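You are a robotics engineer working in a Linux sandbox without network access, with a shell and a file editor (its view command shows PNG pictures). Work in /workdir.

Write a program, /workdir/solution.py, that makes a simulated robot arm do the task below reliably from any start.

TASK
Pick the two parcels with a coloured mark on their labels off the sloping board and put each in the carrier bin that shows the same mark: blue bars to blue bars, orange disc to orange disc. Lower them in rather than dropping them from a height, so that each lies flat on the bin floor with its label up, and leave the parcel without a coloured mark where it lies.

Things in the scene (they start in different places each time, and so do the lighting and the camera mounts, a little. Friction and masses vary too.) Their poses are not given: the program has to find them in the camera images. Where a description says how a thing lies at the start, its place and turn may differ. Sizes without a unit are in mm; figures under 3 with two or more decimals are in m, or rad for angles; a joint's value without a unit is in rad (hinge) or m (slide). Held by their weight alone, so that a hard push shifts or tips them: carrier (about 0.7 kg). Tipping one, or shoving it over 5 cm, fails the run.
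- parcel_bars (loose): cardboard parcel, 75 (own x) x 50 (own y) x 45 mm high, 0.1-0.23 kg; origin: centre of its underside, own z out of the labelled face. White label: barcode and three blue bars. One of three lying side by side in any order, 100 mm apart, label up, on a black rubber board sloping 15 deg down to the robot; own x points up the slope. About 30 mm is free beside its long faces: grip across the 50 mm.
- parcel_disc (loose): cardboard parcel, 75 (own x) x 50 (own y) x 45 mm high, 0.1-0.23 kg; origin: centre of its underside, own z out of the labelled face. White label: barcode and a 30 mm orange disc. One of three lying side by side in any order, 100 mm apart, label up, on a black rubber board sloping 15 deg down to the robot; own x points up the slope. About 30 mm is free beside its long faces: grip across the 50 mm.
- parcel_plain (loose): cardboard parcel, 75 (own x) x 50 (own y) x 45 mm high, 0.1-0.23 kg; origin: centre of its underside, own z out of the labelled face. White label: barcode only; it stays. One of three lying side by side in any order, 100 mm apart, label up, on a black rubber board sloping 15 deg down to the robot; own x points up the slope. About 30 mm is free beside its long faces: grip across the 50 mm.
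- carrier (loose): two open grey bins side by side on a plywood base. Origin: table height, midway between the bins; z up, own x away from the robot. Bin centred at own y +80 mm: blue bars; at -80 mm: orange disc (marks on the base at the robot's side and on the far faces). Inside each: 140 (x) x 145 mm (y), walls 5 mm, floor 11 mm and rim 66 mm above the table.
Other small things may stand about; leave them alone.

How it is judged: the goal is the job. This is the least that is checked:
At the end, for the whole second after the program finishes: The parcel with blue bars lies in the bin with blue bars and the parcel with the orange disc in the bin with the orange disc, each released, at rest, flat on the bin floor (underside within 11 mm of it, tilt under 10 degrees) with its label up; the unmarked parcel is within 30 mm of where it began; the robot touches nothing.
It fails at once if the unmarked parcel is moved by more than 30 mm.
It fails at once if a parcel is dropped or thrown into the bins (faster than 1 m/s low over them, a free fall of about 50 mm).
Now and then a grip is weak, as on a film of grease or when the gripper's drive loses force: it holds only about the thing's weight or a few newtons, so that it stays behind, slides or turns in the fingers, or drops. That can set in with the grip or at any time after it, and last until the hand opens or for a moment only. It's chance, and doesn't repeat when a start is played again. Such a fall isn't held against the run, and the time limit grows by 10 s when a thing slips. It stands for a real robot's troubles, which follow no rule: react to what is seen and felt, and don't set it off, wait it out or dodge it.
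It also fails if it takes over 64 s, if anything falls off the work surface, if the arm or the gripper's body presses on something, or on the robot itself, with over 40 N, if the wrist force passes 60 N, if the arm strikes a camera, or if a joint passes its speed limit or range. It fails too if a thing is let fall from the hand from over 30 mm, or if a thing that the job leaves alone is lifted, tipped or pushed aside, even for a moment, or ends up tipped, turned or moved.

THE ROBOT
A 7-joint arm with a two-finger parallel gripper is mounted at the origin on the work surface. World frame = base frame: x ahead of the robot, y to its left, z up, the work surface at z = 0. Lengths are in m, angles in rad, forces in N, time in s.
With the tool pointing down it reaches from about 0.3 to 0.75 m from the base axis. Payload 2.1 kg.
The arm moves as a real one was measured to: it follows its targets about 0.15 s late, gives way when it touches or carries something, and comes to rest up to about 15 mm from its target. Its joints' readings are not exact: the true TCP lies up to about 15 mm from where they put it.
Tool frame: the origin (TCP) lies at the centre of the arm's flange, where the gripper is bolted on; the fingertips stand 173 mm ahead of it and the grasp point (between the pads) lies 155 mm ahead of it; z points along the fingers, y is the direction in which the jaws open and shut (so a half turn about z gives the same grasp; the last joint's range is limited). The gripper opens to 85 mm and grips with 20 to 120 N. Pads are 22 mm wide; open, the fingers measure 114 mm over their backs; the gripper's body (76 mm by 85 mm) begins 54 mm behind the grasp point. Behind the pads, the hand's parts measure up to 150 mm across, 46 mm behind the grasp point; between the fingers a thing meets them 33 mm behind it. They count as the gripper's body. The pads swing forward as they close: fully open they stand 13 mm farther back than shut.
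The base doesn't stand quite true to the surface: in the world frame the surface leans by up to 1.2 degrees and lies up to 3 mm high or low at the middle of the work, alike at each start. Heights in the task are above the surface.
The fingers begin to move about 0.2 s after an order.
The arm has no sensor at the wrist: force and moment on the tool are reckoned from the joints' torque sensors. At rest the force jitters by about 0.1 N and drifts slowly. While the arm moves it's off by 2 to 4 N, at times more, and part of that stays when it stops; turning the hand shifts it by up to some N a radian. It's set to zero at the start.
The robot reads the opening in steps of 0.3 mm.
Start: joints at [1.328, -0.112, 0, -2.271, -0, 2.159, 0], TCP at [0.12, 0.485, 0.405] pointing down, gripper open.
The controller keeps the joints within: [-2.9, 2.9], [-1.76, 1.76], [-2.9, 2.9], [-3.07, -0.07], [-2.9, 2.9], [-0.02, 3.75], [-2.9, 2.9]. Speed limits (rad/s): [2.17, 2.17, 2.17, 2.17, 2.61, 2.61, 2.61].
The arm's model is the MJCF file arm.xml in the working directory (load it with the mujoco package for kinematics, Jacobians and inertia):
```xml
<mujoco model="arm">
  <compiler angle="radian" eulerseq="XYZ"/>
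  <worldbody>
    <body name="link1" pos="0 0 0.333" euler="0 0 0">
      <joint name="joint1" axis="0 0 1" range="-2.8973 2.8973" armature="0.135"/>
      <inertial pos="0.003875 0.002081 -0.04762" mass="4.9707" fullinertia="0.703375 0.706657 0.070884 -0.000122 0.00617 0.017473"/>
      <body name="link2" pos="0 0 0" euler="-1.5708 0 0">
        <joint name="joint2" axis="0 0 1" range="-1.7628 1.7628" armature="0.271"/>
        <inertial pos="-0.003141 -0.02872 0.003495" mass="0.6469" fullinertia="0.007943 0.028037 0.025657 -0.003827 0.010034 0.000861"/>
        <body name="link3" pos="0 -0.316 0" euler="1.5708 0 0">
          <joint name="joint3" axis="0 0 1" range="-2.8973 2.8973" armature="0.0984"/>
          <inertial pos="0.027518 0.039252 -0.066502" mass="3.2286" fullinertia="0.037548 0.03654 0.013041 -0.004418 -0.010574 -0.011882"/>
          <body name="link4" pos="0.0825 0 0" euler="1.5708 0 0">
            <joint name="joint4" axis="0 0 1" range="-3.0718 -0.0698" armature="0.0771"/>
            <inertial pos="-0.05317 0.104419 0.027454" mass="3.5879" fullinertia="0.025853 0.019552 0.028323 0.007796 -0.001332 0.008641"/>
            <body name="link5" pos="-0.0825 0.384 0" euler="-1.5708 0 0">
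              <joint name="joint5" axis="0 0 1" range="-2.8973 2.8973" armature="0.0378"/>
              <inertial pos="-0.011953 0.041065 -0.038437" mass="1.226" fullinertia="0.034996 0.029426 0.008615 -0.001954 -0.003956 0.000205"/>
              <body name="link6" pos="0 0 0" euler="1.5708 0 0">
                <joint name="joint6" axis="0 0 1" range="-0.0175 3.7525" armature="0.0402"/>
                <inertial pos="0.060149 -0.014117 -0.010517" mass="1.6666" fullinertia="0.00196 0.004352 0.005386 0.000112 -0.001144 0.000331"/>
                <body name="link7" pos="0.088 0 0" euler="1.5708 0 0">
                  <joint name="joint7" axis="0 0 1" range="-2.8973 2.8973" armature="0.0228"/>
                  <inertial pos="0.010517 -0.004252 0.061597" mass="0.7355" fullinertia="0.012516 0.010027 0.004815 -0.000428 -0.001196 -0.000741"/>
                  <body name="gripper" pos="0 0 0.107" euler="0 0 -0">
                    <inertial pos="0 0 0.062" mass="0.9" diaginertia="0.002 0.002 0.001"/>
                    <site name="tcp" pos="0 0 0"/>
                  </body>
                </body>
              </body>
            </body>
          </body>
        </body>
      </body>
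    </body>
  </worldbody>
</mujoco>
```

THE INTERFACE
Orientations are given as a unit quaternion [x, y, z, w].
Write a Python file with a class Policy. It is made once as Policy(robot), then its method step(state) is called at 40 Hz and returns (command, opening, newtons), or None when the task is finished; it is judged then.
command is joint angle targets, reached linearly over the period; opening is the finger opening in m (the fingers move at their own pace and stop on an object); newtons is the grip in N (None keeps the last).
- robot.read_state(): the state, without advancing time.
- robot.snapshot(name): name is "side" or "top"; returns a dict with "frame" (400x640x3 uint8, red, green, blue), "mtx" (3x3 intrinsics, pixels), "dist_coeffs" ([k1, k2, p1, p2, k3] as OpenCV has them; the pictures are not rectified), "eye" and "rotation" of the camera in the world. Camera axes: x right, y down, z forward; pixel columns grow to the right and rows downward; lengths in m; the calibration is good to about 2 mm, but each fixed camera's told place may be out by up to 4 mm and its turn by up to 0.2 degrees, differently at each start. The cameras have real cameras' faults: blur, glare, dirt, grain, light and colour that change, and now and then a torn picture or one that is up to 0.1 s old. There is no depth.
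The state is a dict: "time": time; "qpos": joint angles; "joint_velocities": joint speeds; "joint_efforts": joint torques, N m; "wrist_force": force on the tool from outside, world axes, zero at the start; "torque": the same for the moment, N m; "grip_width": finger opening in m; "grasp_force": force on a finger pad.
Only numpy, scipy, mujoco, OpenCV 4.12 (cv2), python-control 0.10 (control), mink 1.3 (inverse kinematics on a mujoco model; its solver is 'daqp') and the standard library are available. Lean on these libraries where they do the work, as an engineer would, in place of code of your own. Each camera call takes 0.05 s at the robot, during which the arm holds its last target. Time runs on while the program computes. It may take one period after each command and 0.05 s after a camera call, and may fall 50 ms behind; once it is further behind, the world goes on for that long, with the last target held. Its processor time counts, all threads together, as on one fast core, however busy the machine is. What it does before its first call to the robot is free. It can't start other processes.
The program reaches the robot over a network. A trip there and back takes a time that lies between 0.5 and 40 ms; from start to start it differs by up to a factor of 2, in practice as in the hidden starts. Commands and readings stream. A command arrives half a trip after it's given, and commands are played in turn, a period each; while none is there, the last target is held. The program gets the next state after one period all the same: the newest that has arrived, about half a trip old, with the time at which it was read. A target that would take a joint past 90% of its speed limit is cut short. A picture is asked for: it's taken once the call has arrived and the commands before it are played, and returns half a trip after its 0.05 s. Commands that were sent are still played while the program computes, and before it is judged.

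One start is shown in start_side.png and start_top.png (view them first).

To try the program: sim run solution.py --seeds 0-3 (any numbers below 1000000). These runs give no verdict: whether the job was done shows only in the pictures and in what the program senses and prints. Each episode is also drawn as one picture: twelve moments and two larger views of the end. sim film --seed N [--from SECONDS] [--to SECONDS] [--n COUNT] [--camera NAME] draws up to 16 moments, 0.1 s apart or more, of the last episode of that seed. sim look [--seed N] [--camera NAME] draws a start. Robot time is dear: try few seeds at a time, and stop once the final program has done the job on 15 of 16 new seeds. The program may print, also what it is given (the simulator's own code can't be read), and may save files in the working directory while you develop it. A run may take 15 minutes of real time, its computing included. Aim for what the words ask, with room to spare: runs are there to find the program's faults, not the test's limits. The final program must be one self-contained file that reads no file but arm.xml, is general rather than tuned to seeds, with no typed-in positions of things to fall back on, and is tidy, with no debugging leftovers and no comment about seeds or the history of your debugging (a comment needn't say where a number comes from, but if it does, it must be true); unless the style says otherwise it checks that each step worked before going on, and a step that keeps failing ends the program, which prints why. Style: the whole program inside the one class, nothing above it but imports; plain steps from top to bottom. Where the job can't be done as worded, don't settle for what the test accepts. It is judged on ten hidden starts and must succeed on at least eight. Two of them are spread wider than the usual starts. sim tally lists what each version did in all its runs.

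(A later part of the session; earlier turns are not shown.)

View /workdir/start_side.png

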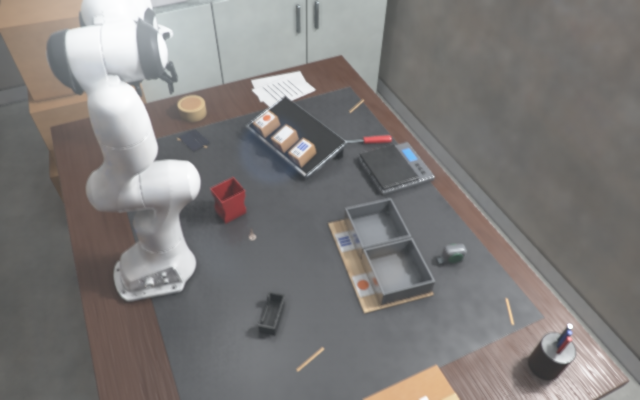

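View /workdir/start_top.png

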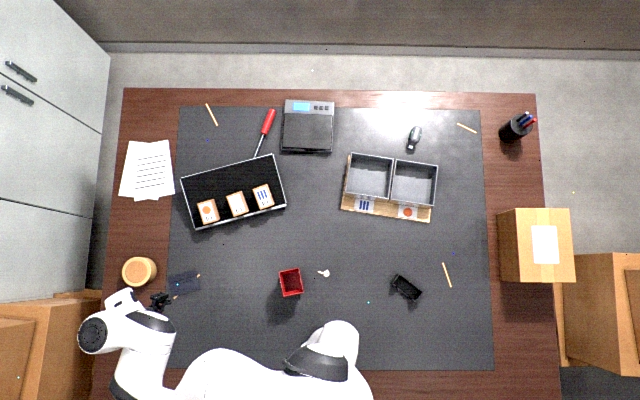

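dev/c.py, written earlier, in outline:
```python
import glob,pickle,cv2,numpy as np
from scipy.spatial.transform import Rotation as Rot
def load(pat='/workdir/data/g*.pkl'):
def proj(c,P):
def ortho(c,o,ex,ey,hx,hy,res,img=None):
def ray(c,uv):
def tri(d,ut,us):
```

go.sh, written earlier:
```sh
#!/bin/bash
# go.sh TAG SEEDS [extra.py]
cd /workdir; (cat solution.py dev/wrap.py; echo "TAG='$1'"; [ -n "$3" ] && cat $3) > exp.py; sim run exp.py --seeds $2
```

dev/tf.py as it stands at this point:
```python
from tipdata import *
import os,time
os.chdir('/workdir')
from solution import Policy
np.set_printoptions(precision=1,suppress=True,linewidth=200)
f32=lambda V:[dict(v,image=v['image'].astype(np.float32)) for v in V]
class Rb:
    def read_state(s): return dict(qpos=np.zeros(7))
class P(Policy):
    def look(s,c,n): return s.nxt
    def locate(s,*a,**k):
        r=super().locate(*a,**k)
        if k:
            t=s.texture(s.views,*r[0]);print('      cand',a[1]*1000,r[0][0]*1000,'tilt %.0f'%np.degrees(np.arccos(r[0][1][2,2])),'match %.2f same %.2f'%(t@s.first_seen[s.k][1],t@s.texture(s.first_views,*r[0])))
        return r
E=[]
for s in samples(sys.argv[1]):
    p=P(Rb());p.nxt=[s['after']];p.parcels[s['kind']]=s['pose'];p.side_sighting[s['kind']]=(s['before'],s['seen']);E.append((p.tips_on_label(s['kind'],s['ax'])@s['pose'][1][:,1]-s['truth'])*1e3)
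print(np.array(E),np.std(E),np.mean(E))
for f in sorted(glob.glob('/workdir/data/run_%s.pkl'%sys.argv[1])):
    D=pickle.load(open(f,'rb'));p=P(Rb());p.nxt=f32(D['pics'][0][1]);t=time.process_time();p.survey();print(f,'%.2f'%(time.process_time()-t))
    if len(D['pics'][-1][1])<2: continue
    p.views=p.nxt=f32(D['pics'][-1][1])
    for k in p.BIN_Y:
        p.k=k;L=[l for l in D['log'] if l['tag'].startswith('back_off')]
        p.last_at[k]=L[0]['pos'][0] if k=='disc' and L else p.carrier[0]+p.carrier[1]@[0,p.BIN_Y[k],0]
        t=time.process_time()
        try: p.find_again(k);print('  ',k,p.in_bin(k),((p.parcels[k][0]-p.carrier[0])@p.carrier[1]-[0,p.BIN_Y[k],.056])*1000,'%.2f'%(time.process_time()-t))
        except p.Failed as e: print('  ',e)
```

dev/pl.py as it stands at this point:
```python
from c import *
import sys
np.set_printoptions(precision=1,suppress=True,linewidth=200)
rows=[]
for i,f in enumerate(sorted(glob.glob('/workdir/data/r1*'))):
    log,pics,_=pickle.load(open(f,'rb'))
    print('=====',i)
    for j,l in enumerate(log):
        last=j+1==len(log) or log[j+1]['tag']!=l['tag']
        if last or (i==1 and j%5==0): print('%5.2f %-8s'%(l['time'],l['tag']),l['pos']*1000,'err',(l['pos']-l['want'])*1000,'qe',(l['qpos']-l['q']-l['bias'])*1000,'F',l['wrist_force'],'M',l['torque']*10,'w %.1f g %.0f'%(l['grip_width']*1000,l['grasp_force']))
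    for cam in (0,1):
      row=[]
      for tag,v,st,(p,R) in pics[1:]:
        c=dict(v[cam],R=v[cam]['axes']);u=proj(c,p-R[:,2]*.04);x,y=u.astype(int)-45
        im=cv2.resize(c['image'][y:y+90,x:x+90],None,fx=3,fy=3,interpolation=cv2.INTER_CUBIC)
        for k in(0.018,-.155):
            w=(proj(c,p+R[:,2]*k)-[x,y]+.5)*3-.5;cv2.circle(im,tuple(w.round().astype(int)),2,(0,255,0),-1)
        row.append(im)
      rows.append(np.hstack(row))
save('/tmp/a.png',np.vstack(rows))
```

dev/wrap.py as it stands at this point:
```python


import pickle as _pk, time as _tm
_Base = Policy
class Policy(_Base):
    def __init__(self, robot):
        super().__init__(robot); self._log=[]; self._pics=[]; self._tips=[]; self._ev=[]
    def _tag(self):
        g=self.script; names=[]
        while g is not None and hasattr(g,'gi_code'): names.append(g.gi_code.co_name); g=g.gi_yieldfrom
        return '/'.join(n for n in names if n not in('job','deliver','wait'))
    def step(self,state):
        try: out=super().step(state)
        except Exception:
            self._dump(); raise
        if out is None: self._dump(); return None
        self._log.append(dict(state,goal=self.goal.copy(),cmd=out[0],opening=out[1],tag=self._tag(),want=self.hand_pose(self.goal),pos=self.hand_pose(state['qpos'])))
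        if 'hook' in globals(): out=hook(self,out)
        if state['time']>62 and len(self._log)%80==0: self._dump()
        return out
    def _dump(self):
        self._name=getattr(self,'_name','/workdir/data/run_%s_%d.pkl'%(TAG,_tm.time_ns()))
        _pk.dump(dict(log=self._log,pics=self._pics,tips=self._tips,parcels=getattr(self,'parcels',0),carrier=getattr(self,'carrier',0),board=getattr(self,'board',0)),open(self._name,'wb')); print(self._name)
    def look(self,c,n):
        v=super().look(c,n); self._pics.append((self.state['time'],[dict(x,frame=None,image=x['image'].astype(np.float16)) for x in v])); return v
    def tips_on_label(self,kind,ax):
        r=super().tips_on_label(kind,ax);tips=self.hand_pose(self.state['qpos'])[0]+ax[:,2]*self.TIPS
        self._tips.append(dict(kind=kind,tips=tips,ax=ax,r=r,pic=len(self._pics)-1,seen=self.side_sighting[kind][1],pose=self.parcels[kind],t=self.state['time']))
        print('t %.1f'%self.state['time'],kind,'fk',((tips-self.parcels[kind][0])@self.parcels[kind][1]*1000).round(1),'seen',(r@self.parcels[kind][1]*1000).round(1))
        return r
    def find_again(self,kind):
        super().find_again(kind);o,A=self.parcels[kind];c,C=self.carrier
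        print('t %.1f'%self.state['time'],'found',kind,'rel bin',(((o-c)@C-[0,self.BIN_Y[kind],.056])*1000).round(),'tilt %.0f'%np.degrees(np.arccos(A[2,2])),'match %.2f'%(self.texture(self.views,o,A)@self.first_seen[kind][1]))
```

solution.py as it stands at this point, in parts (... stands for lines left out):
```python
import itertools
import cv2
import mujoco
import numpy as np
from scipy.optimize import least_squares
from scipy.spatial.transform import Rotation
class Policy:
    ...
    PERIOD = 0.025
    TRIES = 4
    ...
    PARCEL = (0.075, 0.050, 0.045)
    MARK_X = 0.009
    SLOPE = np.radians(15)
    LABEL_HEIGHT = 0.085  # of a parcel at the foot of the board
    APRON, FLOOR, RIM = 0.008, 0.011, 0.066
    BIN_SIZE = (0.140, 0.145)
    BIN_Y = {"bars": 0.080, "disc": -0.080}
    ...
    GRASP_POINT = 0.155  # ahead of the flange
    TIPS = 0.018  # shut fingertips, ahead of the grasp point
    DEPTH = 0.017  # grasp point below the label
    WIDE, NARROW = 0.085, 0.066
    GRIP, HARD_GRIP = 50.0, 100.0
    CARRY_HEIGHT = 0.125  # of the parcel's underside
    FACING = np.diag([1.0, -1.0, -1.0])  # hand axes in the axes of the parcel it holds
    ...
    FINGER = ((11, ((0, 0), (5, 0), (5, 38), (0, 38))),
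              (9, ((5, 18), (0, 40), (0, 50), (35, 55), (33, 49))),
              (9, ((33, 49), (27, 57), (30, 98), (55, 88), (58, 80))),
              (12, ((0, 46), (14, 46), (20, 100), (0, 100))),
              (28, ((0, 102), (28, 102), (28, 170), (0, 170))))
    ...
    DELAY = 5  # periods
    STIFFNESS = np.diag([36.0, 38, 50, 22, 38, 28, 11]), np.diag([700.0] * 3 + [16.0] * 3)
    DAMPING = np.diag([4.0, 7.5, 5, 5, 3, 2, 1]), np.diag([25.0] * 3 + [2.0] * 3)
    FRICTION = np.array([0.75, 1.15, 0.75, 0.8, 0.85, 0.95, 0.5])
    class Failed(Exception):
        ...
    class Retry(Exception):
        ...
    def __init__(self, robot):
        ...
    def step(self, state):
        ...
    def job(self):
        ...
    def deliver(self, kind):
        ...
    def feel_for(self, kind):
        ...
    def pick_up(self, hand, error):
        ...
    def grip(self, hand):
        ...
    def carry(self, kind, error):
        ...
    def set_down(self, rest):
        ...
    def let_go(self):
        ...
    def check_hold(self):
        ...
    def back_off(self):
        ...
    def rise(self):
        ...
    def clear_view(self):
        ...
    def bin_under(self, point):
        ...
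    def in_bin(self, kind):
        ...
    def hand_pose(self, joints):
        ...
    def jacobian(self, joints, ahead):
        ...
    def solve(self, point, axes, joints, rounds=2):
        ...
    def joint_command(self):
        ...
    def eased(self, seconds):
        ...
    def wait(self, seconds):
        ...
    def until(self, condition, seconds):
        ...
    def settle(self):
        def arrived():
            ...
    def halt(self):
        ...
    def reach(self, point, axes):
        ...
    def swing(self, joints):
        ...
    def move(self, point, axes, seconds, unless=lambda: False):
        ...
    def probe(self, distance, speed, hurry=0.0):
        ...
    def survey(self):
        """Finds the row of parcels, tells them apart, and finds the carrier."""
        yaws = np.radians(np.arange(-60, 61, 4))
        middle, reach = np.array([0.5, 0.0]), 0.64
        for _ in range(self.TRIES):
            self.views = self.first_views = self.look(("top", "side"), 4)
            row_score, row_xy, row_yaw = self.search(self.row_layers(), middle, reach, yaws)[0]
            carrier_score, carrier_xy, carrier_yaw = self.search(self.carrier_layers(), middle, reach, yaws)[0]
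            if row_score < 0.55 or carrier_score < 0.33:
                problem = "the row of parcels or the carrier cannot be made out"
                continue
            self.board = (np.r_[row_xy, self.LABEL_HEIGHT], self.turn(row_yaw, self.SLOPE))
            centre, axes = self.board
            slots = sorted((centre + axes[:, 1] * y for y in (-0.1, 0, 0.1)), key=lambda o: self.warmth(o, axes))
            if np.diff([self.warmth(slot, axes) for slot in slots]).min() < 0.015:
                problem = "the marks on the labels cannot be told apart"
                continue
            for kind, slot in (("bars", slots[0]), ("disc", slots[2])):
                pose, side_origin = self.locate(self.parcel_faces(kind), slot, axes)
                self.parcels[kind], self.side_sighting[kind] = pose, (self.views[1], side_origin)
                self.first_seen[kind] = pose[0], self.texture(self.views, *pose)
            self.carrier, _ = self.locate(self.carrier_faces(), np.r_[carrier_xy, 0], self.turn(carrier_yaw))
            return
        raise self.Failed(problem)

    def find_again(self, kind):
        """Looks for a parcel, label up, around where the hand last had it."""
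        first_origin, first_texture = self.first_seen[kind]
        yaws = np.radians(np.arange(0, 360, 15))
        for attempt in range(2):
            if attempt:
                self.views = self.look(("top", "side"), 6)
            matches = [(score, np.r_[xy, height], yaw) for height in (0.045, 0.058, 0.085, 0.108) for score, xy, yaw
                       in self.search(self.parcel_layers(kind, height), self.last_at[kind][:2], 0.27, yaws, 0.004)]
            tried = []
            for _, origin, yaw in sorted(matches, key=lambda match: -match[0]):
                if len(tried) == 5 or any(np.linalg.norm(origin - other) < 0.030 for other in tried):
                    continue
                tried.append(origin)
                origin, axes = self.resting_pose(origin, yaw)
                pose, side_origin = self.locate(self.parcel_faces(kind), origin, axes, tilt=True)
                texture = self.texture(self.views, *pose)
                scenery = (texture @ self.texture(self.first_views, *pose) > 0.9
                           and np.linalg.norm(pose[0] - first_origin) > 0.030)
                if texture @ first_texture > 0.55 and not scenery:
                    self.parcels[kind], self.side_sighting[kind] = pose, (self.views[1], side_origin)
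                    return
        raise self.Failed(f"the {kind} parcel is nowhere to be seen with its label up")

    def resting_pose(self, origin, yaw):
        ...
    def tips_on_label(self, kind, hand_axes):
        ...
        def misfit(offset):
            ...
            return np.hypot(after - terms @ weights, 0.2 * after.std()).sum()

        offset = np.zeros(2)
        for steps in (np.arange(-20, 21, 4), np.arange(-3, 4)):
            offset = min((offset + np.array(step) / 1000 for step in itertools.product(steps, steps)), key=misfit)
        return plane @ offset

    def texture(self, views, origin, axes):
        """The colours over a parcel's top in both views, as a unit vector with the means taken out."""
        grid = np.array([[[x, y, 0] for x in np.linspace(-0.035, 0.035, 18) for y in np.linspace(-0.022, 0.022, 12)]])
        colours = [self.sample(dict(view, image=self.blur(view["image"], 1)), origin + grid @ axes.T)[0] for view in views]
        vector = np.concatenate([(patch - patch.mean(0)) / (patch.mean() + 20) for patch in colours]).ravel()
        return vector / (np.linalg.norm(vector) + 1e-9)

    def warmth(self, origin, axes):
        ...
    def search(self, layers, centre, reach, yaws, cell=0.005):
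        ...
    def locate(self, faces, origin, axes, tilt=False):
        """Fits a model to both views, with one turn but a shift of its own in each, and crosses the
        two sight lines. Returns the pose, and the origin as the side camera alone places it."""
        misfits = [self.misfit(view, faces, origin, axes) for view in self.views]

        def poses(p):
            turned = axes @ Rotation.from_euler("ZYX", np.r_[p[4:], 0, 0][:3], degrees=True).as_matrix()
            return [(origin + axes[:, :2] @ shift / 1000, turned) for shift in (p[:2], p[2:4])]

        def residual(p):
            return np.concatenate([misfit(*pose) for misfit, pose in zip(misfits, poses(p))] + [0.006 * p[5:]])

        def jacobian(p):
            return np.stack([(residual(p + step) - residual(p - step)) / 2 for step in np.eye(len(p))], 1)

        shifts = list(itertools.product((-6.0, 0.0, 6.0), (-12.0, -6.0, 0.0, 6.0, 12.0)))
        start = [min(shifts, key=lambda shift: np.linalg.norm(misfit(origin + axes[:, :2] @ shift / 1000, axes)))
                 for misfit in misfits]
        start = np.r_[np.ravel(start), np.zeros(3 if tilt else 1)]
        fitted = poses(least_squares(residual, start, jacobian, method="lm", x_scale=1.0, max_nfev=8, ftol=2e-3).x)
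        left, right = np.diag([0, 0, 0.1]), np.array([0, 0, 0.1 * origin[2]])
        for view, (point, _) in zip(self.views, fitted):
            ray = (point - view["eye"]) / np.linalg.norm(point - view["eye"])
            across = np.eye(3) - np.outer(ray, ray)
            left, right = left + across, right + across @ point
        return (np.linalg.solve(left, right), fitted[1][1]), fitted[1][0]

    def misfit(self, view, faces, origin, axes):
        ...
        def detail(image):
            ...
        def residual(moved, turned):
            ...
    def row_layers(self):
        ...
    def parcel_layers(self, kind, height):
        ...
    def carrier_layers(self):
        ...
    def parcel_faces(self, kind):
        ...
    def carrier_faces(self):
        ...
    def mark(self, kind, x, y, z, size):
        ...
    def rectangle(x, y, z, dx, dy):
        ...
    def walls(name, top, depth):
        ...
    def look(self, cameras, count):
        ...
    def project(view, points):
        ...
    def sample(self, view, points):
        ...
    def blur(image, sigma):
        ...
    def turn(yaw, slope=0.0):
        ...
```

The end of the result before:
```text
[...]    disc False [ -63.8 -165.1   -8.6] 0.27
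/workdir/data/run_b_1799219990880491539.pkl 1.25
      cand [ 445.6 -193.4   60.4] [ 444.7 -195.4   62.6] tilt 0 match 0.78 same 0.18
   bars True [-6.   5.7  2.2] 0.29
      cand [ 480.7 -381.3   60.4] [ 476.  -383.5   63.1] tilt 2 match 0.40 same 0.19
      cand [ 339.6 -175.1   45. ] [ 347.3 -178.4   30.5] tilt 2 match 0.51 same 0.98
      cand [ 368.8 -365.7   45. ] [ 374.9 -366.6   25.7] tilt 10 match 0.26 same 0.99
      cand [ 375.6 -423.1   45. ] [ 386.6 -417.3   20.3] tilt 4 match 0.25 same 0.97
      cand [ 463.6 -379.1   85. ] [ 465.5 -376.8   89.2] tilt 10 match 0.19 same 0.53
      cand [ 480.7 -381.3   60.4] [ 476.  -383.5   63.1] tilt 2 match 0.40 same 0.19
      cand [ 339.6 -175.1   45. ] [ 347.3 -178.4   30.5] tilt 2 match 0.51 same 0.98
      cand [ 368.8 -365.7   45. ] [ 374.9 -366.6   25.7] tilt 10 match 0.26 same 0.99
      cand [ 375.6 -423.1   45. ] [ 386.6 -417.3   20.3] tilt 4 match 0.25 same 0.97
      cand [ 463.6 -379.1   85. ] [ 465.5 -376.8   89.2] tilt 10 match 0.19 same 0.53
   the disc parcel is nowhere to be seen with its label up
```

```bash
cd /workdir/dev; cat > tf2.py <<'E'
exec(open('tf.py').read().split('class P(')[0])
class P(Policy):
    def look(s,c,n): return s.nxt
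    def locate(s,*a,**k):
        r=super().locate(*a,**k)
        if k:
            o=s.p0[s.k];same=s.texture(s.views,*r[0])@s.texture(s.first_views,*r[0])
            if same<.9:
              print(s.k,r[0][0]*1000,'all %.2f'%(s.texture(s.views,*r[0])@s.first_seen[s.k][1]),['%.2f'%(s.texture([a],*r[0])@s.texture([b],*o)) for a,b in zip(s.views,s.first_views)],'warm %.2f'%s.warmth(*r[0]))
              g=np.array([[[x,y,0] for y in np.linspace(.03,-.03,60)] for x in np.linspace(.042,-.042,84)])
              IM.append(np.vstack([np.hstack([s.sample(v,q[0]+g@q[1].T) for v,q in((a,r[0]),(b,o))]) for a,b in zip(s.views,s.first_views)]))
        return r
IM=[]
for f in sorted(glob.glob('/workdir/data/run_%s.pkl'%sys.argv[1])):
    D=pickle.load(open(f,'rb'));p=P(Rb());p.nxt=f32(D['pics'][0][1]);p.survey();p.p0=dict(p.parcels)
    if len(D['pics'][-1][1])<2: continue
    p.views=p.nxt=f32(D['pics'][-1][1])
    for k in p.BIN_Y:
        p.k=k;L=[l for l in D['log'] if l['tag'].startswith('back_off')]
        p.last_at[k]=L[0]['pos'][0] if k=='disc' and L else p.carrier[0]+p.carrier[1]@[0,p.BIN_Y[k],0]
        try: p.find_again(k)
        except p.Failed as e: print('  ',e)
IM=[np.pad(i,((0,6),(0,6),(0,0))) for i in IM];IM+=[IM[0]*0]*(-len(IM)%10)
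save('/tmp/a.png',np.vstack([np.hstack(IM[i:i+10]) for i in range(0,len(IM),10)]))
E
OMP_NUM_THREADS=1 python tf2.py '*'
```

View /tmp/a.png

```text
bars [ 479.5 -185.8   57. ] all 0.55 ['0.70', '0.47'] warm -0.06
disc [ 456.2 -343.6   59. ] all 0.67 ['0.84', '0.59'] warm 0.52
bars [578.6 396.6  48.6] all 0.87 ['0.90', '0.88'] warm -0.09
disc [558.5 239.5  50.1] all 0.91 ['0.94', '0.91'] warm 0.49
bars [ 532.5 -192.6   51.2] all 0.91 ['0.96', '0.86'] warm -0.27
disc [486.1 -66.5  39.3] all 0.95 ['0.97', '0.94'] warm 0.71
bars [613.6 377.2  57.5] all 0.90 ['0.91', '0.88'] warm -0.14
disc [505.6   1.5 109.6] all 0.95 ['0.96', '0.95'] warm 0.57
bars [ 568.1 -182.5   63.3] all 0.83 ['0.70', '0.94'] warm -0.25
disc [493.8 -25.8  55.7] all 0.26 ['0.16', '0.36'] warm 0.61
disc [497.5 -32.3  64.2] all 0.27 ['0.25', '0.38'] warm 0.60
disc [493.8 -25.8  55.7] all 0.26 ['0.16', '0.36'] warm 0.61
disc [497.5 -32.3  64.2] all 0.27 ['0.25', '0.38'] warm 0.60
   the disc parcel is nowhere to be seen with its label up
bars [571.7 334.   59.5] all 0.85 ['0.67', '0.87'] warm -0.09
disc [584.2   9.8  47.4] all 0.66 ['0.86', '0.63'] warm 0.33
bars [ 444.7 -195.4   62.6] all 0.78 ['0.86', '0.79'] warm -0.31
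disc [ 476.  -383.5   63.1] all 0.40 ['0.48', '0.37'] warm 0.49
disc [ 465.5 -376.8   89.2] all 0.19 ['0.26', '0.15'] warm 0.50
disc [ 476.  -383.5   63.1] all 0.40 ['0.48', '0.37'] warm 0.49
disc [ 465.5 -376.8   89.2] all 0.19 ['0.26', '0.15'] warm 0.50
   the disc parcel is nowhere to be seen with its label up
```

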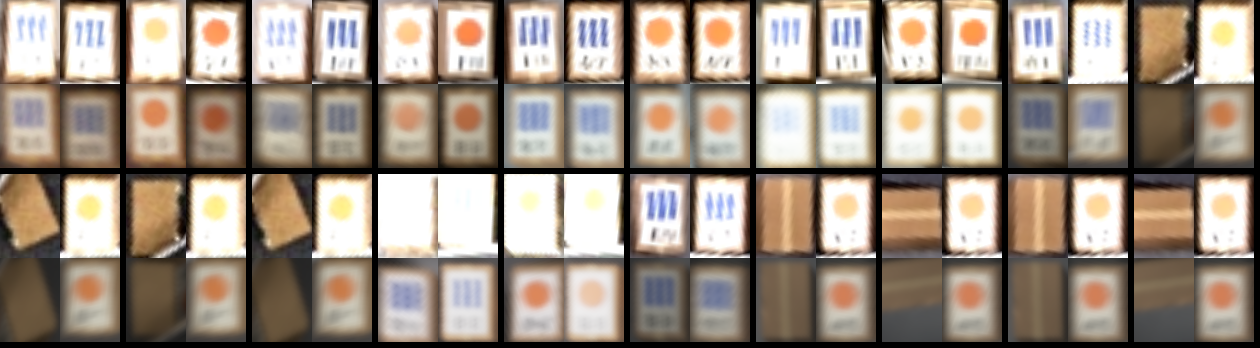

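```bash
cd /workdir; python - <<'E'
s=open('solution.py').read()
def rep(a,b):
    global s
    assert s.count(a)==1,a
    s=s.replace(a,b)
rep('''                pose, side_origin = self.locate(self.parcel_faces(kind), slot, axes)
                self.parcels[kind], self.side_sighting[kind] = pose, (self.views[1], side_origin)
                self.first_seen[kind] = pose[0], self.texture(self.views, *pose)
''','''                pose, apparent = self.locate(self.parcel_faces(kind), slot, axes)
                self.parcels[kind], self.side_sighting[kind] = pose, (self.views[1], apparent[1])
                self.first_seen[kind] = pose[0], self.texture(self.views, apparent, pose[1])
''')
i=s.index("                if len(tried) == 5");j=s.index("        raise self.Failed(f\"the {kind} parcel is nowhere")
s=s[:i]+'''                spot = np.r_[origin, 0.02 * np.cos(yaw), 0.02 * np.sin(yaw)]
                if len(tried) == 6 or any(np.linalg.norm(spot - other) < 0.030 for other in tried):
                    continue
                tried.append(spot)
                pose, apparent = self.locate(self.parcel_faces(kind), *self.resting_pose(origin, yaw), tilt=True)
                texture, earlier = (self.texture(views, apparent, pose[1]) for views in (self.views, self.first_views))
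                scenery = texture @ earlier > 0.9 and np.linalg.norm(pose[0] - first_origin) > 0.030
                if texture @ first_texture > 0.6 and not scenery:
                    self.parcels[kind], self.side_sighting[kind] = pose, (self.views[1], apparent[1])
                    return
'''+s[j:]
rep("def texture(self, views, origin, axes):","def texture(self, views, origins, axes):")
rep('''origin + grid @ axes.T)[0] for view in views]''','''origin + grid @ axes.T)[0]
                   for view, origin in zip(views, origins)]''')
rep("and the origin as the side camera alone places it.","and the origin as it appears in each view.")
rep("fitted[1][1]), fitted[1][0]","fitted[0][1]), [point for point, _ in fitted]")
open('solution.py','w').write(s)
w=open('dev/wrap.py').read()
w=w.replace("self.texture(self.views,o,A)","self.texture(self.views,self._app,A)")+'''    def locate(self,*a,**k):
        r=super().locate(*a,**k);self._app=r[1];return r
'''
open('dev/wrap.py','w').write(w)
E
cd dev; sed -i 's/t=s.texture(s.views,\*r\[0\])/t=s.texture(s.views,r[1],r[0][1])/;s/s.texture(s.first_views,\*r\[0\])/s.texture(s.first_views,r[1],r[0][1])/' tf.py; OMP_NUM_THREADS=1 python tf.py '*' | grep -v 'same 0.9\|same 1.0'; ./go.sh c 20-25
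```

```text
[-3.  -1.3  0.1  2.2 -5.  -2.1  1.2  3.7 -1.8 -2.5  3.  -0.5 -5.3 -4.7  1.9 -6.2] 3.0041128570762763 -1.2747358124412322
/workdir/data/run_a_1799219809662436011.pkl 1.28
      cand [ 482.5 -185.5   57.4] [ 479.5 -185.8   57. ] tilt 3 match 0.52 same 0.38
      cand [ 481.4 -189.4   57.4] [ 478.8 -185.9   57.2] tilt 4 match 0.68 same 0.41
   bars True [-11.5   0.1  -0.2] 0.36
      cand [ 459.7 -343.9   57.4] [ 456.2 -343.6   59. ] tilt 2 match 0.68 same 0.27
   disc True [-11.4   0.8   1.6] 0.24
/workdir/data/run_a_1799219811633702983.pkl 0.89
      cand [579.8 398.4  50.3] [578.6 396.6  48.6] tilt 3 match 0.87 same 0.05
   bars True [-12.2  -7.7  -1.7] 0.26
      cand [559.5 242.3  50.3] [558.5 239.5  50.1] tilt 1 match 0.91 same 0.05
   disc True [-9.  -6.  -0.2] 0.25
/workdir/data/run_b_1799219967536922021.pkl 0.95
/workdir/data/run_b_1799219970889360771.pkl 1.34
      cand [ 533.8 -191.9   51.7] [ 532.5 -192.6   51.2] tilt 3 match 0.90 same 0.27
   bars True [-5.2 -1.  -0.5] 0.24
      cand [483.5 -69.4  45. ] [486.1 -66.5  39.3] tilt 2 match 0.97 same 0.07
   disc False [-58.5 282.4 -12.4] 0.25
/workdir/data/run_b_1799219971089356139.pkl 1.06
      cand [612.3 376.8  57.1] [613.6 377.2  57.5] tilt 3 match 0.88 same 0.36
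   bars True [-14.2  -5.5   0.4] 0.26
      cand [508.    4.1 107.2] [505.6   1.5 109.6] tilt 18 match 0.96 same -0.10
   disc False [-177.6 -200.7   52.4] 0.25
/workdir/data/run_b_1799219971848582264.pkl 1.06
      cand [ 569.2 -179.4   61.5] [ 568.1 -182.5   63.3] tilt 2 match 0.75 same 0.24
   bars True [-13.1  -0.1   1.8] 0.28
      cand [494.4 -28.2  58. ] [493.8 -25.8  55.7] tilt 5 match 0.19 same 0.21
      cand [494.4 -28.2  58. ] [493.6 -26.   55.8] tilt 7 match 0.50 same 0.21
      cand [509.7 -29.2  45. ] [507.6 -30.7  42.2] tilt 14 match 0.27 same -0.39
      cand [491.5 -39.1  58. ] [486.  -38.7  61.7] tilt 8 match 0.01 same 0.13
      cand [492.  -36.8  85. ] [494.5 -32.5  66.3] tilt 6 match 0.24 same -0.06
      cand [488.  -40.8  85. ] [497.5 -32.3  64.2] tilt 9 match 0.35 same -0.11
      cand [494.4 -28.2  58. ] [493.8 -25.8  55.7] tilt 5 match 0.19 same 0.21
      cand [494.4 -28.2  58. ] [493.6 -26.   55.8] tilt 7 match 0.50 same 0.21
      cand [509.7 -29.2  45. ] [507.6 -30.7  42.2] tilt 14 match 0.27 same -0.39
      cand [491.5 -39.1  58. ] [486.  -38.7  61.7] tilt 8 match 0.01 same 0.13
      cand [492.  -36.8  85. ] [494.5 -32.5  66.3] tilt 6 match 0.24 same -0.06
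      cand [488.  -40.8  85. ] [497.5 -32.3  64.2] tilt 9 match 0.35 same -0.11
   the disc parcel is nowhere to be seen with its label up
/workdir/data/run_b_1799219987713284718.pkl 1.11
      cand [568.5 337.   55.9] [571.7 334.   59.5] tilt 3 match 0.92 same 0.00
   bars True [-13.4  -4.7   3.6] 0.26
      cand [584.9  10.8  45. ] [584.2   9.8  47.4] tilt 2 match 0.86 same -0.11
   disc False [ -63.8 -165.1   -8.6] 0.26
/workdir/data/run_b_1799219990880491539.pkl 1.24
      cand [ 445.6 -193.4   60.4] [ 444.7 -195.4   62.6] tilt 0 match 0.76 same 0.17
   bars True [-6.   5.7  2.2] 0.29
      cand [ 480.7 -381.3   60.4] [ 476.  -383.5   63.1] tilt 2 match 0.32 same 0.28
      cand [ 476.8 -382.3   60.4] [ 476.  -383.4   63.1] tilt 2 match 0.51 same 0.28
      cand [ 469.6 -380.7   85. ] [ 474.4 -383.6   70.5] tilt 3 match 0.34 same 0.31
      cand [ 473.4 -378.7   85. ] [ 457.7 -380.9   85.8] tilt 8 match 0.42 same 0.53
      cand [ 480.7 -381.3   60.4] [ 476.  -383.5   63.1] tilt 2 match 0.32 same 0.28
      cand [ 476.8 -382.3   60.4] [ 476.  -383.4   63.1] tilt 2 match 0.51 same 0.28
      cand [ 469.6 -380.7   85. ] [ 474.4 -383.6   70.5] tilt 3 match 0.34 same 0.31
      cand [ 473.4 -378.7   85. ] [ 457.7 -380.9   85.8] tilt 8 match 0.42 same 0.53
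   the disc parcel is nowhere to be seen with its label up
seed 20: ran (33.42 s, 1.88 s of it while the program computed)
  peaks (forces smoothed over 0.04 s; joint_speed as a share of its limit): {'wrist_N': 12.24, 'joint_speed': 0.65}
  printed:
    t 6.2 bars fk [ 0.3 -0.2  2.7] seen [-4. -2. -0.]
    t 19.9 disc fk [ 0.1 -0.2  2.1] seen [-5.  0. -0.]
    t 31.0 found bars rel bin [-5. -5. -1.] tilt 2 match 0.85
    t 31.0 found disc rel bin [-5. -3.  2.] tilt 2 match 0.87
    Done: both parcels lie label up in their bins.
    /workdir/data/run_c_1799220352417985280.pkl
seed 21: ran (31.72 s, 2.08 s of it while the program computed)
  peaks (forces smoothed over 0.04 s; joint_speed as a share of its limit): {'wrist_N': 18.78, 'joint_speed': 0.66}
  printed:
    t 5.4 bars fk [-0.2 -0.5 10.7] seen [-9. -7.  0.]
    t 17.9 disc fk [-0.1 -0.6 11.7] seen [-8. -9.  0.]
    t 29.3 found bars rel bin [ 1.  6. -3.] tilt 1 match 0.88
    t 29.3 found disc rel bin [ 2.  3. -0.] tilt 2 match 0.84
    Done: both parcels lie label up in their bins.
    /workdir/data/run_c_1799220351085013270.pkl
seed 22: ran (36.77 s, 1.74 s of it while the program computed)
  peaks (forces smoothed over 0.04 s; joint_speed as a share of its limit): {'wrist_N': 13.15, 'joint_speed': 0.65}
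  printed:
    t 6.0 bars fk [ 0.3 -0.1  2. ] seen [-10.  -1.  -0.]
    t 19.7 disc fk [ 0.2 -0.2  1.9] seen [-11.  -6.   0.]
    The grip is weak; putting the parcel back to grip it anew.
    t 34.3 found bars rel bin [-4. -0.  1.] tilt 3 match 0.86
    t 34.3 found disc rel bin [-7.  3.  3.] tilt 4 match 0.80
    Done: both parcels lie label up in their bins.
    /workdir/data/run_c_1799220354214200673.pkl
seed 23: ran (33.63 s, 2.36 s of it while the program computed)
  peaks (forces smoothed over 0.04 s; joint_speed as a share of its limit): {'wrist_N': 13.11, 'joint_speed': 0.64}
  printed:
    t 6.1 bars fk [ 0.  -0.   4.7] seen [ -7. -18.  -0.]
    t 19.3 disc fk [-0.  -0.1  4.2] seen [ -8. -17.  -0.]
    t 31.1 found bars rel bin [ 4. -1. -0.] tilt 1 match 0.82
    t 31.1 found disc rel bin [ 4. -2.  3.] tilt 2 match 0.65
    Done: both parcels lie label up in their bins.
    /workdir/data/run_c_1799220351977947006.pkl
seed 24: ran (32.18 s, 1.58 s of it while the program computed)
  peaks (forces smoothed over 0.04 s; joint_speed as a share of its limit): {'wrist_N': 12.19, 'joint_speed': 0.66}
  printed:
    t 5.5 bars fk [-0.3  0.6 15.8] seen [-9.  4. -0.]
    t 18.8 disc fk [-0.6  0.  16.5] seen [-10.  -2.  -0.]
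    t 29.8 found bars rel bin [-1.  4. -4.] tilt 3 match 0.85
    t 29.8 found disc rel bin [-3.  5. -2.] tilt 2 match 0.89
    Done: both parcels lie label up in their bins.
    /workdir/data/run_c_1799220376997652675.pkl
seed 25: ran (49.73 s, 2.19 s of it while the program computed)
  peaks (forces smoothed over 0.04 s; joint_speed as a share of its limit): {'wrist_N': 18.73, 'joint_speed': 0.65}
  printed:
    t 5.5 bars fk [ 0.3  0.1 -6. ] seen [-16.  -3.   0.]
    The grip is weak; putting the parcel back to grip it anew.
    The bars parcel: it is not squarely between the fingers; looking again.
    t 12.3 found bars rel bin [-108.  465.   26.] tilt 16 match 0.97
    t 17.6 bars fk [-0.5 -0.1 -5.4] seen [-17.  -1.  -0.]
    The grip is weak; putting the parcel back to grip it anew.
    t 35.1 disc fk [ 0.3  0.2 -7. ] seen [-10.  -8.  -0.]
    t 47.3 found bars rel bin [-7. -6.  2.] tilt 2 match 0.92
    t 47.3 found disc rel bin [-1. -1.  3.] tilt 1 match 0.86
    Done: both parcels lie label up in their bins.
    /workdir/data/run_c_1799220411475556240.pkl
seed 20 drawn, picture: /workdir/pics/film_33_20.png
seed 21 drawn, picture: /workdir/pics/film_33_21.png
seed 22 drawn, picture: /workdir/pics/film_33_22.png
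seed 23 drawn, picture: /workdir/pics/film_33_23.png
seed 24 drawn, picture: /workdir/pics/film_33_24.png
seed 25 drawn, picture: /workdir/pics/film_33_25.png
6 run
```

```bash
cd /workdir/dev; python tipdata.py | grep _c_; cat > slips.py <<'E'
from c import *
import sys
np.set_printoptions(precision=1,suppress=True,linewidth=200)
for f in sorted(glob.glob('/workdir/data/run_%s*.pkl'%sys.argv[1])):
    log=pickle.load(open(f,'rb'))['log'];last=-99
    for i,l in enumerate(log):
        if log[i-1]['grasp_force']>=42 and l['grasp_force']<42 and l['opening']==0 and i>last+60:
            last=i;print(f)
            for k in log[i-6:i+int(sys.argv[3]):int(sys.argv[2])]: print('  %.2f %-24s w %.1f g %.1f'%(k['time'],k['tag'],k['grip_width']*1e3,k['grasp_force']),k['pos'][0]*1000,k['wrist_force'])
E
python slips.py c 2 70
```

View /workdir/pics/film_33_25.png

```text
/workdir/data/run_c_1799220354214200673.pkl
  22.73 pick_up/grip             w 49.3 g 52.3 [ 518.5 -174.1   76.5] [-1.7  2.1  3.6]
  22.77 pick_up/move             w 49.3 g 52.3 [ 518.5 -174.1   76.5] [-2.1  1.6  4.1]
  22.82 pick_up/move             w 49.3 g 52.6 [ 518.5 -174.1   76.6] [-0.2  0.7  1.5]
  22.88 pick_up/move             w 49.3 g 39.2 [ 518.5 -174.1   76.5] [0.3 1.2 0.3]
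  22.93 pick_up/halt             w 49.6 g 15.2 [ 518.4 -173.9   76.3] [0.1 1.4 1. ]
  22.98 pick_up/halt             w 49.9 g 13.5 [ 518.5 -174.    76.5] [-0.   1.7 -1. ]
  23.02 pick_up/halt             w 49.9 g 13.0 [ 518.2 -173.6   76.9] [ 0.8  1.5 -0.6]
  23.07 pick_up/halt             w 49.9 g 12.8 [ 517.6 -173.1   77.2] [ 0.9  1.7 -0.9]
  23.12 pick_up/halt             w 49.9 g 12.7 [ 517.1 -172.5   77.4] [ 0.6  1.5 -1.1]
  23.18 pick_up/probe            w 49.9 g 12.6 [ 516.9 -172.1   77.5] [ 0.5  1.2 -1.2]
  23.23 pick_up/probe            w 49.9 g 12.5 [ 516.8 -171.8   77.6] [ 0.4  1.4 -1.3]
  23.27 pick_up/probe            w 49.9 g 12.5 [ 516.8 -171.8   77.6] [ 0.1  1.2 -0.6]
  23.32 pick_up/probe            w 49.9 g 12.8 [ 516.8 -171.8   77.4] [-0.2  1.8  1.9]
  23.38 pick_up/probe            w 49.9 g 13.0 [ 517.2 -171.9   77.1] [-0.4  2.1  1.3]
  23.43 pick_up/let_go/until     w 49.9 g 13.1 [ 517.4 -172.    76.9] [-0.6  2.1  1.2]
  23.48 pick_up/let_go/until     w 49.9 g 13.2 [ 517.5 -172.    76.8] [-0.8  2.4  1.5]
  23.52 pick_up/let_go/until     w 49.9 g 13.1 [ 517.5 -172.    76.8] [-1.   2.2  0.9]
  23.57 pick_up/let_go/until     w 49.9 g 13.2 [ 517.5 -172.    76.7] [-0.7  2.3  1.6]
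  23.62 pick_up/let_go/until     w 50.2 g 0.0 [ 517.5 -172.    76.7] [-0.4  2.   0.5]
  23.68 pick_up/let_go/until     w 56.9 g 0.0 [ 517.5 -172.    76.6] [-0.1  1.6  0.6]
  23.73 pick_up/grip/move        w 63.9 g 0.0 [ 517.5 -172.    76.3] [0.1 1.5 0.5]
  23.77 pick_up/grip/move        w 66.0 g 0.0 [ 517.5 -172.1   76. ] [0.3 1.6 0.6]
  23.82 pick_up/grip/move        w 66.0 g 0.0 [ 517.6 -172.1   75.8] [0.2 1.8 0.6]
  23.88 pick_up/grip/move        w 66.0 g 0.0 [ 517.7 -172.1   75.9] [ 0.2  1.7 -0.4]
  23.93 pick_up/grip/move        w 66.0 g 0.0 [ 517.8 -172.1   77.5] [ 1.   1.5 -1.6]
  23.98 pick_up/grip/move        w 69.5 g 0.0 [ 517.1 -171.9   81.4] [ 0.4  1.3 -1.3]
  24.02 pick_up/grip/move        w 76.2 g 0.0 [ 515.6 -171.6   87.8] [ 0.1  1.2 -0.9]
  24.07 pick_up/grip/move        w 82.6 g 0.0 [ 513.5 -171.2   95.8] [ 0.6  1.5 -0.6]
  24.12 pick_up/grip/move        w 85.0 g 0.0 [ 511.3 -170.6  104.1] [-0.1  1.1  0.5]
  24.18 pick_up/grip/move        w 85.0 g 0.0 [ 509.2 -170.1  111.3] [-0.9  0.1  1.2]
  24.23 pick_up/grip/settle/until w 85.0 g 0.0 [ 507.5 -169.6  116.3] [-1.2  0.5  1.4]
  24.27 pick_up/grip/settle/until w 85.0 g 0.0 [ 506.5 -169.3  118.7] [-0.6  1.1  0.7]
  24.32 pick_up/grip/probe       w 85.0 g 0.0 [ 506.1 -169.2  118.8] [ 0.2  1.2 -0.6]
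  24.38 pick_up/grip/probe       w 85.0 g 0.0 [ 505.7 -169.   118.4] [-0.2  1.1 -0.4]
  24.43 pick_up/grip/probe       w 85.0 g 0.0 [ 505.4 -168.9  118.1] [-0.4  1.3  0.2]
  24.48 pick_up/grip/probe       w 85.0 g 0.0 [ 505.2 -168.9  117.2] [-0.8  1.4  0.8]
  24.52 pick_up/grip/probe       w 85.0 g 0.0 [ 505.6 -169.2  115.5] [-0.8  2.   1. ]
  24.57 pick_up/grip/probe       w 85.0 g 0.0 [ 506.7 -169.5  112.9] [-0.8  1.6  0.7]
/workdir/data/run_c_1799220411475556240.pkl
  9.32 pick_up/move             w 49.3 g 51.7 [356.9 233.1 132.5] [-0.4  0.5 -0.7]
  9.38 pick_up/move             w 49.3 g 51.7 [355.2 232.3 138.5] [-0.4  0.7 -0. ]
  9.43 pick_up/move             w 49.3 g 52.5 [353.8 231.7 143.3] [-1.2  0.2  0.3]
  9.47 pick_up/move             w 49.3 g 39.4 [352.8 231.3 146.9] [-1.2  0.8  0.2]
  9.53 pick_up/halt             w 49.6 g 14.8 [352.1 231.1 149.3] [-1.5  0.7  0.1]
  9.57 pick_up/halt             w 49.9 g 12.7 [351.9 231.1 150.6] [-1.5  0.6 -0.2]
  9.62 pick_up/halt             w 49.9 g 11.1 [351.9 231.2 151.1] [-1.5  0.4 -0.6]
  9.68 pick_up/halt             w 49.9 g 8.0 [351.9 231.3 151.4] [-1.3  0.5 -0.2]
  9.72 pick_up/halt             w 49.6 g 4.1 [352.  231.5 151.7] [-1.2  0.6  0.3]
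  9.78 back_off/halt            w 42.3 g 0.0 [352.1 231.6 152. ] [-1.1  0.5  0.2]
  9.82 back_off/halt            w 34.5 g 0.0 [352.2 231.7 152.3] [-1.1  0.5  0.2]
  9.88 back_off/halt            w 26.3 g 0.0 [352.2 231.7 152.3] [-1.2  0.2  0.7]
  9.93 back_off/halt            w 18.4 g 0.0 [352.2 231.8 151.7] [-1.4 -0.1 -0.4]
  9.97 back_off/halt            w 10.2 g 0.0 [352.1 231.8 151.2] [-0.9  0.7  0.5]
  10.03 back_off/rise/move       w 2.3 g 0.0 [352.1 231.8 150.9] [-1.2  0.9  0.7]
  10.07 back_off/rise/move       w 0.0 g 0.0 [352.1 231.8 150.8] [-1.1  0.8  0.6]
  10.12 back_off/rise/move       w 0.0 g 0.0 [352.2 231.7 150.8] [-1.1  0.8  0.6]
  10.18 back_off/rise/move       w 0.0 g 0.0 [352.2 231.7 150.8] [-1.1  0.8  0.6]
  10.22 back_off/rise/move       w 0.0 g 0.0 [352.3 231.7 150.9] [-1.   0.6  0.7]
  10.28 back_off/rise/move       w 0.0 g 0.0 [352.4 231.7 151.5] [-1.   1.   0.4]
  10.32 back_off/rise/move       w 0.0 g 0.0 [352.4 231.4 152.8] [-1.1  1.2 -0.2]
  10.38 back_off/rise/move       w 0.0 g 0.0 [352.3 231.1 154.7] [-0.9  0.7 -0.5]
  10.43 back_off/rise/move       w 0.0 g 0.0 [352. 231. 157.] [-1.2  0.5 -0.3]
  10.47 back_off/rise/move       w 0.0 g 0.0 [351.4 230.9 159.6] [-1.   1.1 -0.1]
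  10.53 back_off/rise/move       w 0.0 g 0.0 [350.7 230.8 162.3] [-1.4  0.4 -0.1]
  10.57 back_off/rise/move       w 0.0 g 0.0 [349.9 230.8 164.9] [-1.5  0.9 -0.3]
  10.62 back_off/rise/move       w 0.0 g 0.0 [349.3 230.7 167.2] [-1.2  0.7 -0.8]
  10.68 back_off/rise/move       w 0.0 g 0.0 [348.7 230.5 169.1] [-1.3  0.9 -0.6]
  10.72 back_off/rise/move       w 0.0 g 0.0 [348.3 230.3 170.5] [-1.4  1.  -0.7]
  10.78 back_off/rise/move       w 0.0 g 0.0 [348.  230.2 171.4] [-1.2  0.9 -0.6]
  10.82 clear_view/swing         w 0.0 g 0.0 [347.9 230.1 171.8] [-1.5  1.1 -0.2]
  10.88 clear_view/swing         w 0.0 g 0.0 [347.8 230.  171.8] [-1.2  1.2 -1.1]
  10.93 clear_view/swing         w 0.0 g 0.0 [347.8 230.  171.8] [-1.2  1.2 -0.7]
  10.97 clear_view/swing         w 0.0 g 0.0 [347.8 230.1 171.8] [-0.8  0.7 -0.7]
  11.03 clear_view/swing         w 0.0 g 0.0 [347.6 230.7 172.1] [-1.6 -0.1 -1. ]
  11.07 clear_view/swing         w 0.0 g 0.0 [347.5 232.8 173. ] [-1.4 -0.8 -0.3]
  11.12 clear_view/swing         w 0.0 g 0.0 [347.4 236.8 174.3] [-1.1 -0.6  0.1]
  11.18 clear_view/swing         w 0.0 g 0.0 [346.7 242.8 175.7] [-1.2 -0.9  1.1]
/workdir/data/run_c_1799220411475556240.pkl
  20.72 pick_up/move             w 49.6 g 51.4 [370.3 243.8  69.8] [-2.1  1.2  3.9]
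  20.77 pick_up/move             w 49.6 g 51.4 [370.3 243.8  69.8] [-2.1  1.2  3.8]
  20.82 pick_up/move             w 49.1 g 59.5 [370.4 243.7  69.8] [-0.9  1.  -0.3]
  20.87 pick_up/move             w 49.6 g 22.3 [370.4 243.7  69.9] [-0.3  1.2 -0.3]
  20.92 pick_up/halt             w 49.9 g 10.2 [369.8 243.1  70.5] [-0.4  1.  -1. ]
  20.97 pick_up/halt             w 49.9 g 8.9 [368.9 242.4  72.4] [-0.5  1.1 -1.2]
  21.02 pick_up/halt             w 49.9 g 7.9 [367.8 241.7  75.7] [-0.3  1.1  0.5]
  21.07 pick_up/halt             w 49.9 g 7.1 [366.9 241.   79. ] [-0.4  1.6  1. ]
  21.12 pick_up/halt             w 49.9 g 6.4 [366.1 240.6  81.5] [-1.   1.6  1.5]
  21.17 pick_up/probe            w 49.9 g 6.0 [365.6 240.3  83.3] [-1.   1.3  1.4]
  21.22 pick_up/probe            w 49.9 g 7.8 [365.3 240.1  84.1] [-0.7  1.4  1.2]
  21.27 pick_up/probe            w 49.9 g 8.5 [365.2 240.   84.1] [-0.6  1.6  2.3]
  21.32 pick_up/probe            w 49.6 g 8.8 [365.1 240.1  83.4] [-1.8  1.3  2.5]
  21.37 pick_up/probe            w 49.6 g 9.2 [365.6 240.4  82.4] [-1.7  1.3  2.6]
  21.42 pick_up/probe            w 49.9 g 9.6 [366.2 240.7  81.1] [-1.4  1.4  2.7]
  21.47 pick_up/probe            w 49.9 g 10.1 [366.8 241.   79.7] [-1.2  1.   2.5]
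  21.52 pick_up/probe            w 49.9 g 10.7 [367.3 241.3  78.2] [-1.   0.7  2.7]
  21.57 pick_up/probe            w 49.9 g 11.3 [367.8 241.6  76.7] [-1.1  0.9  2.3]
  21.62 pick_up/probe            w 49.9 g 11.9 [368.2 241.9  75.2] [-1.2  1.1  2.1]
  21.67 pick_up/probe            w 49.9 g 10.0 [368.6 242.1  73.7] [-1.3  0.6  2.1]
  21.72 pick_up/probe            w 49.9 g 9.0 [369.  242.4  72.2] [-1.1  0.7  2.1]
  21.77 pick_up/let_go/until     w 49.9 g 8.8 [369.3 242.6  70.9] [-1.2  0.4  2. ]
  21.82 pick_up/let_go/until     w 49.9 g 8.8 [369.5 242.7  69.9] [-1.3  0.6  2. ]
  21.87 pick_up/let_go/until     w 49.9 g 8.8 [369.6 242.8  69.3] [-1.2  0.6  1.9]
  21.92 pick_up/let_go/until     w 49.9 g 8.7 [369.6 242.8  69.2] [-1.1  0.2  1.6]
  21.97 pick_up/let_go/until     w 49.9 g 8.8 [369.6 242.8  69.2] [-1.4  0.6  2.2]
  22.02 pick_up/let_go/until     w 53.4 g 0.0 [369.6 242.7  69.1] [-1.1  0.2  1.6]
  22.07 pick_up/let_go/until     w 60.4 g 0.0 [369.6 242.6  69. ] [-0.9  0.2  1.3]
  22.12 pick_up/grip/move        w 65.7 g 0.0 [369.6 242.5  68.9] [-0.9  0.1  1.4]
  22.17 pick_up/grip/move        w 66.0 g 0.0 [369.6 242.4  68.8] [-0.7 -0.1  1.4]
  22.22 pick_up/grip/move        w 66.0 g 0.0 [369.6 242.4  68.8] [-1.   0.1  1.4]
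  22.27 pick_up/grip/move        w 66.0 g 0.0 [369.6 242.7  69.5] [-0.3  0.1 -0.4]
  22.32 pick_up/grip/move        w 66.6 g 0.0 [368.6 242.8  72. ] [-0.6  0.2 -1.9]
  22.37 pick_up/grip/move        w 73.0 g 0.0 [366.9 242.5  77.1] [-1.4  0.3 -1.9]
  22.42 pick_up/grip/move        w 79.4 g 0.0 [365.3 241.6  84.6] [-1.2  0.4 -0.8]
  22.47 pick_up/grip/move        w 84.7 g 0.0 [363.8 240.3  93.1] [-1.   0.8  0.4]
  22.52 pick_up/grip/move        w 85.0 g 0.0 [362.3 238.8 101.3] [-0.7  0.9  2. ]
  22.57 pick_up/grip/move        w 85.0 g 0.0 [361.  237.3 107.7] [-1.1  0.5  3.6]
```

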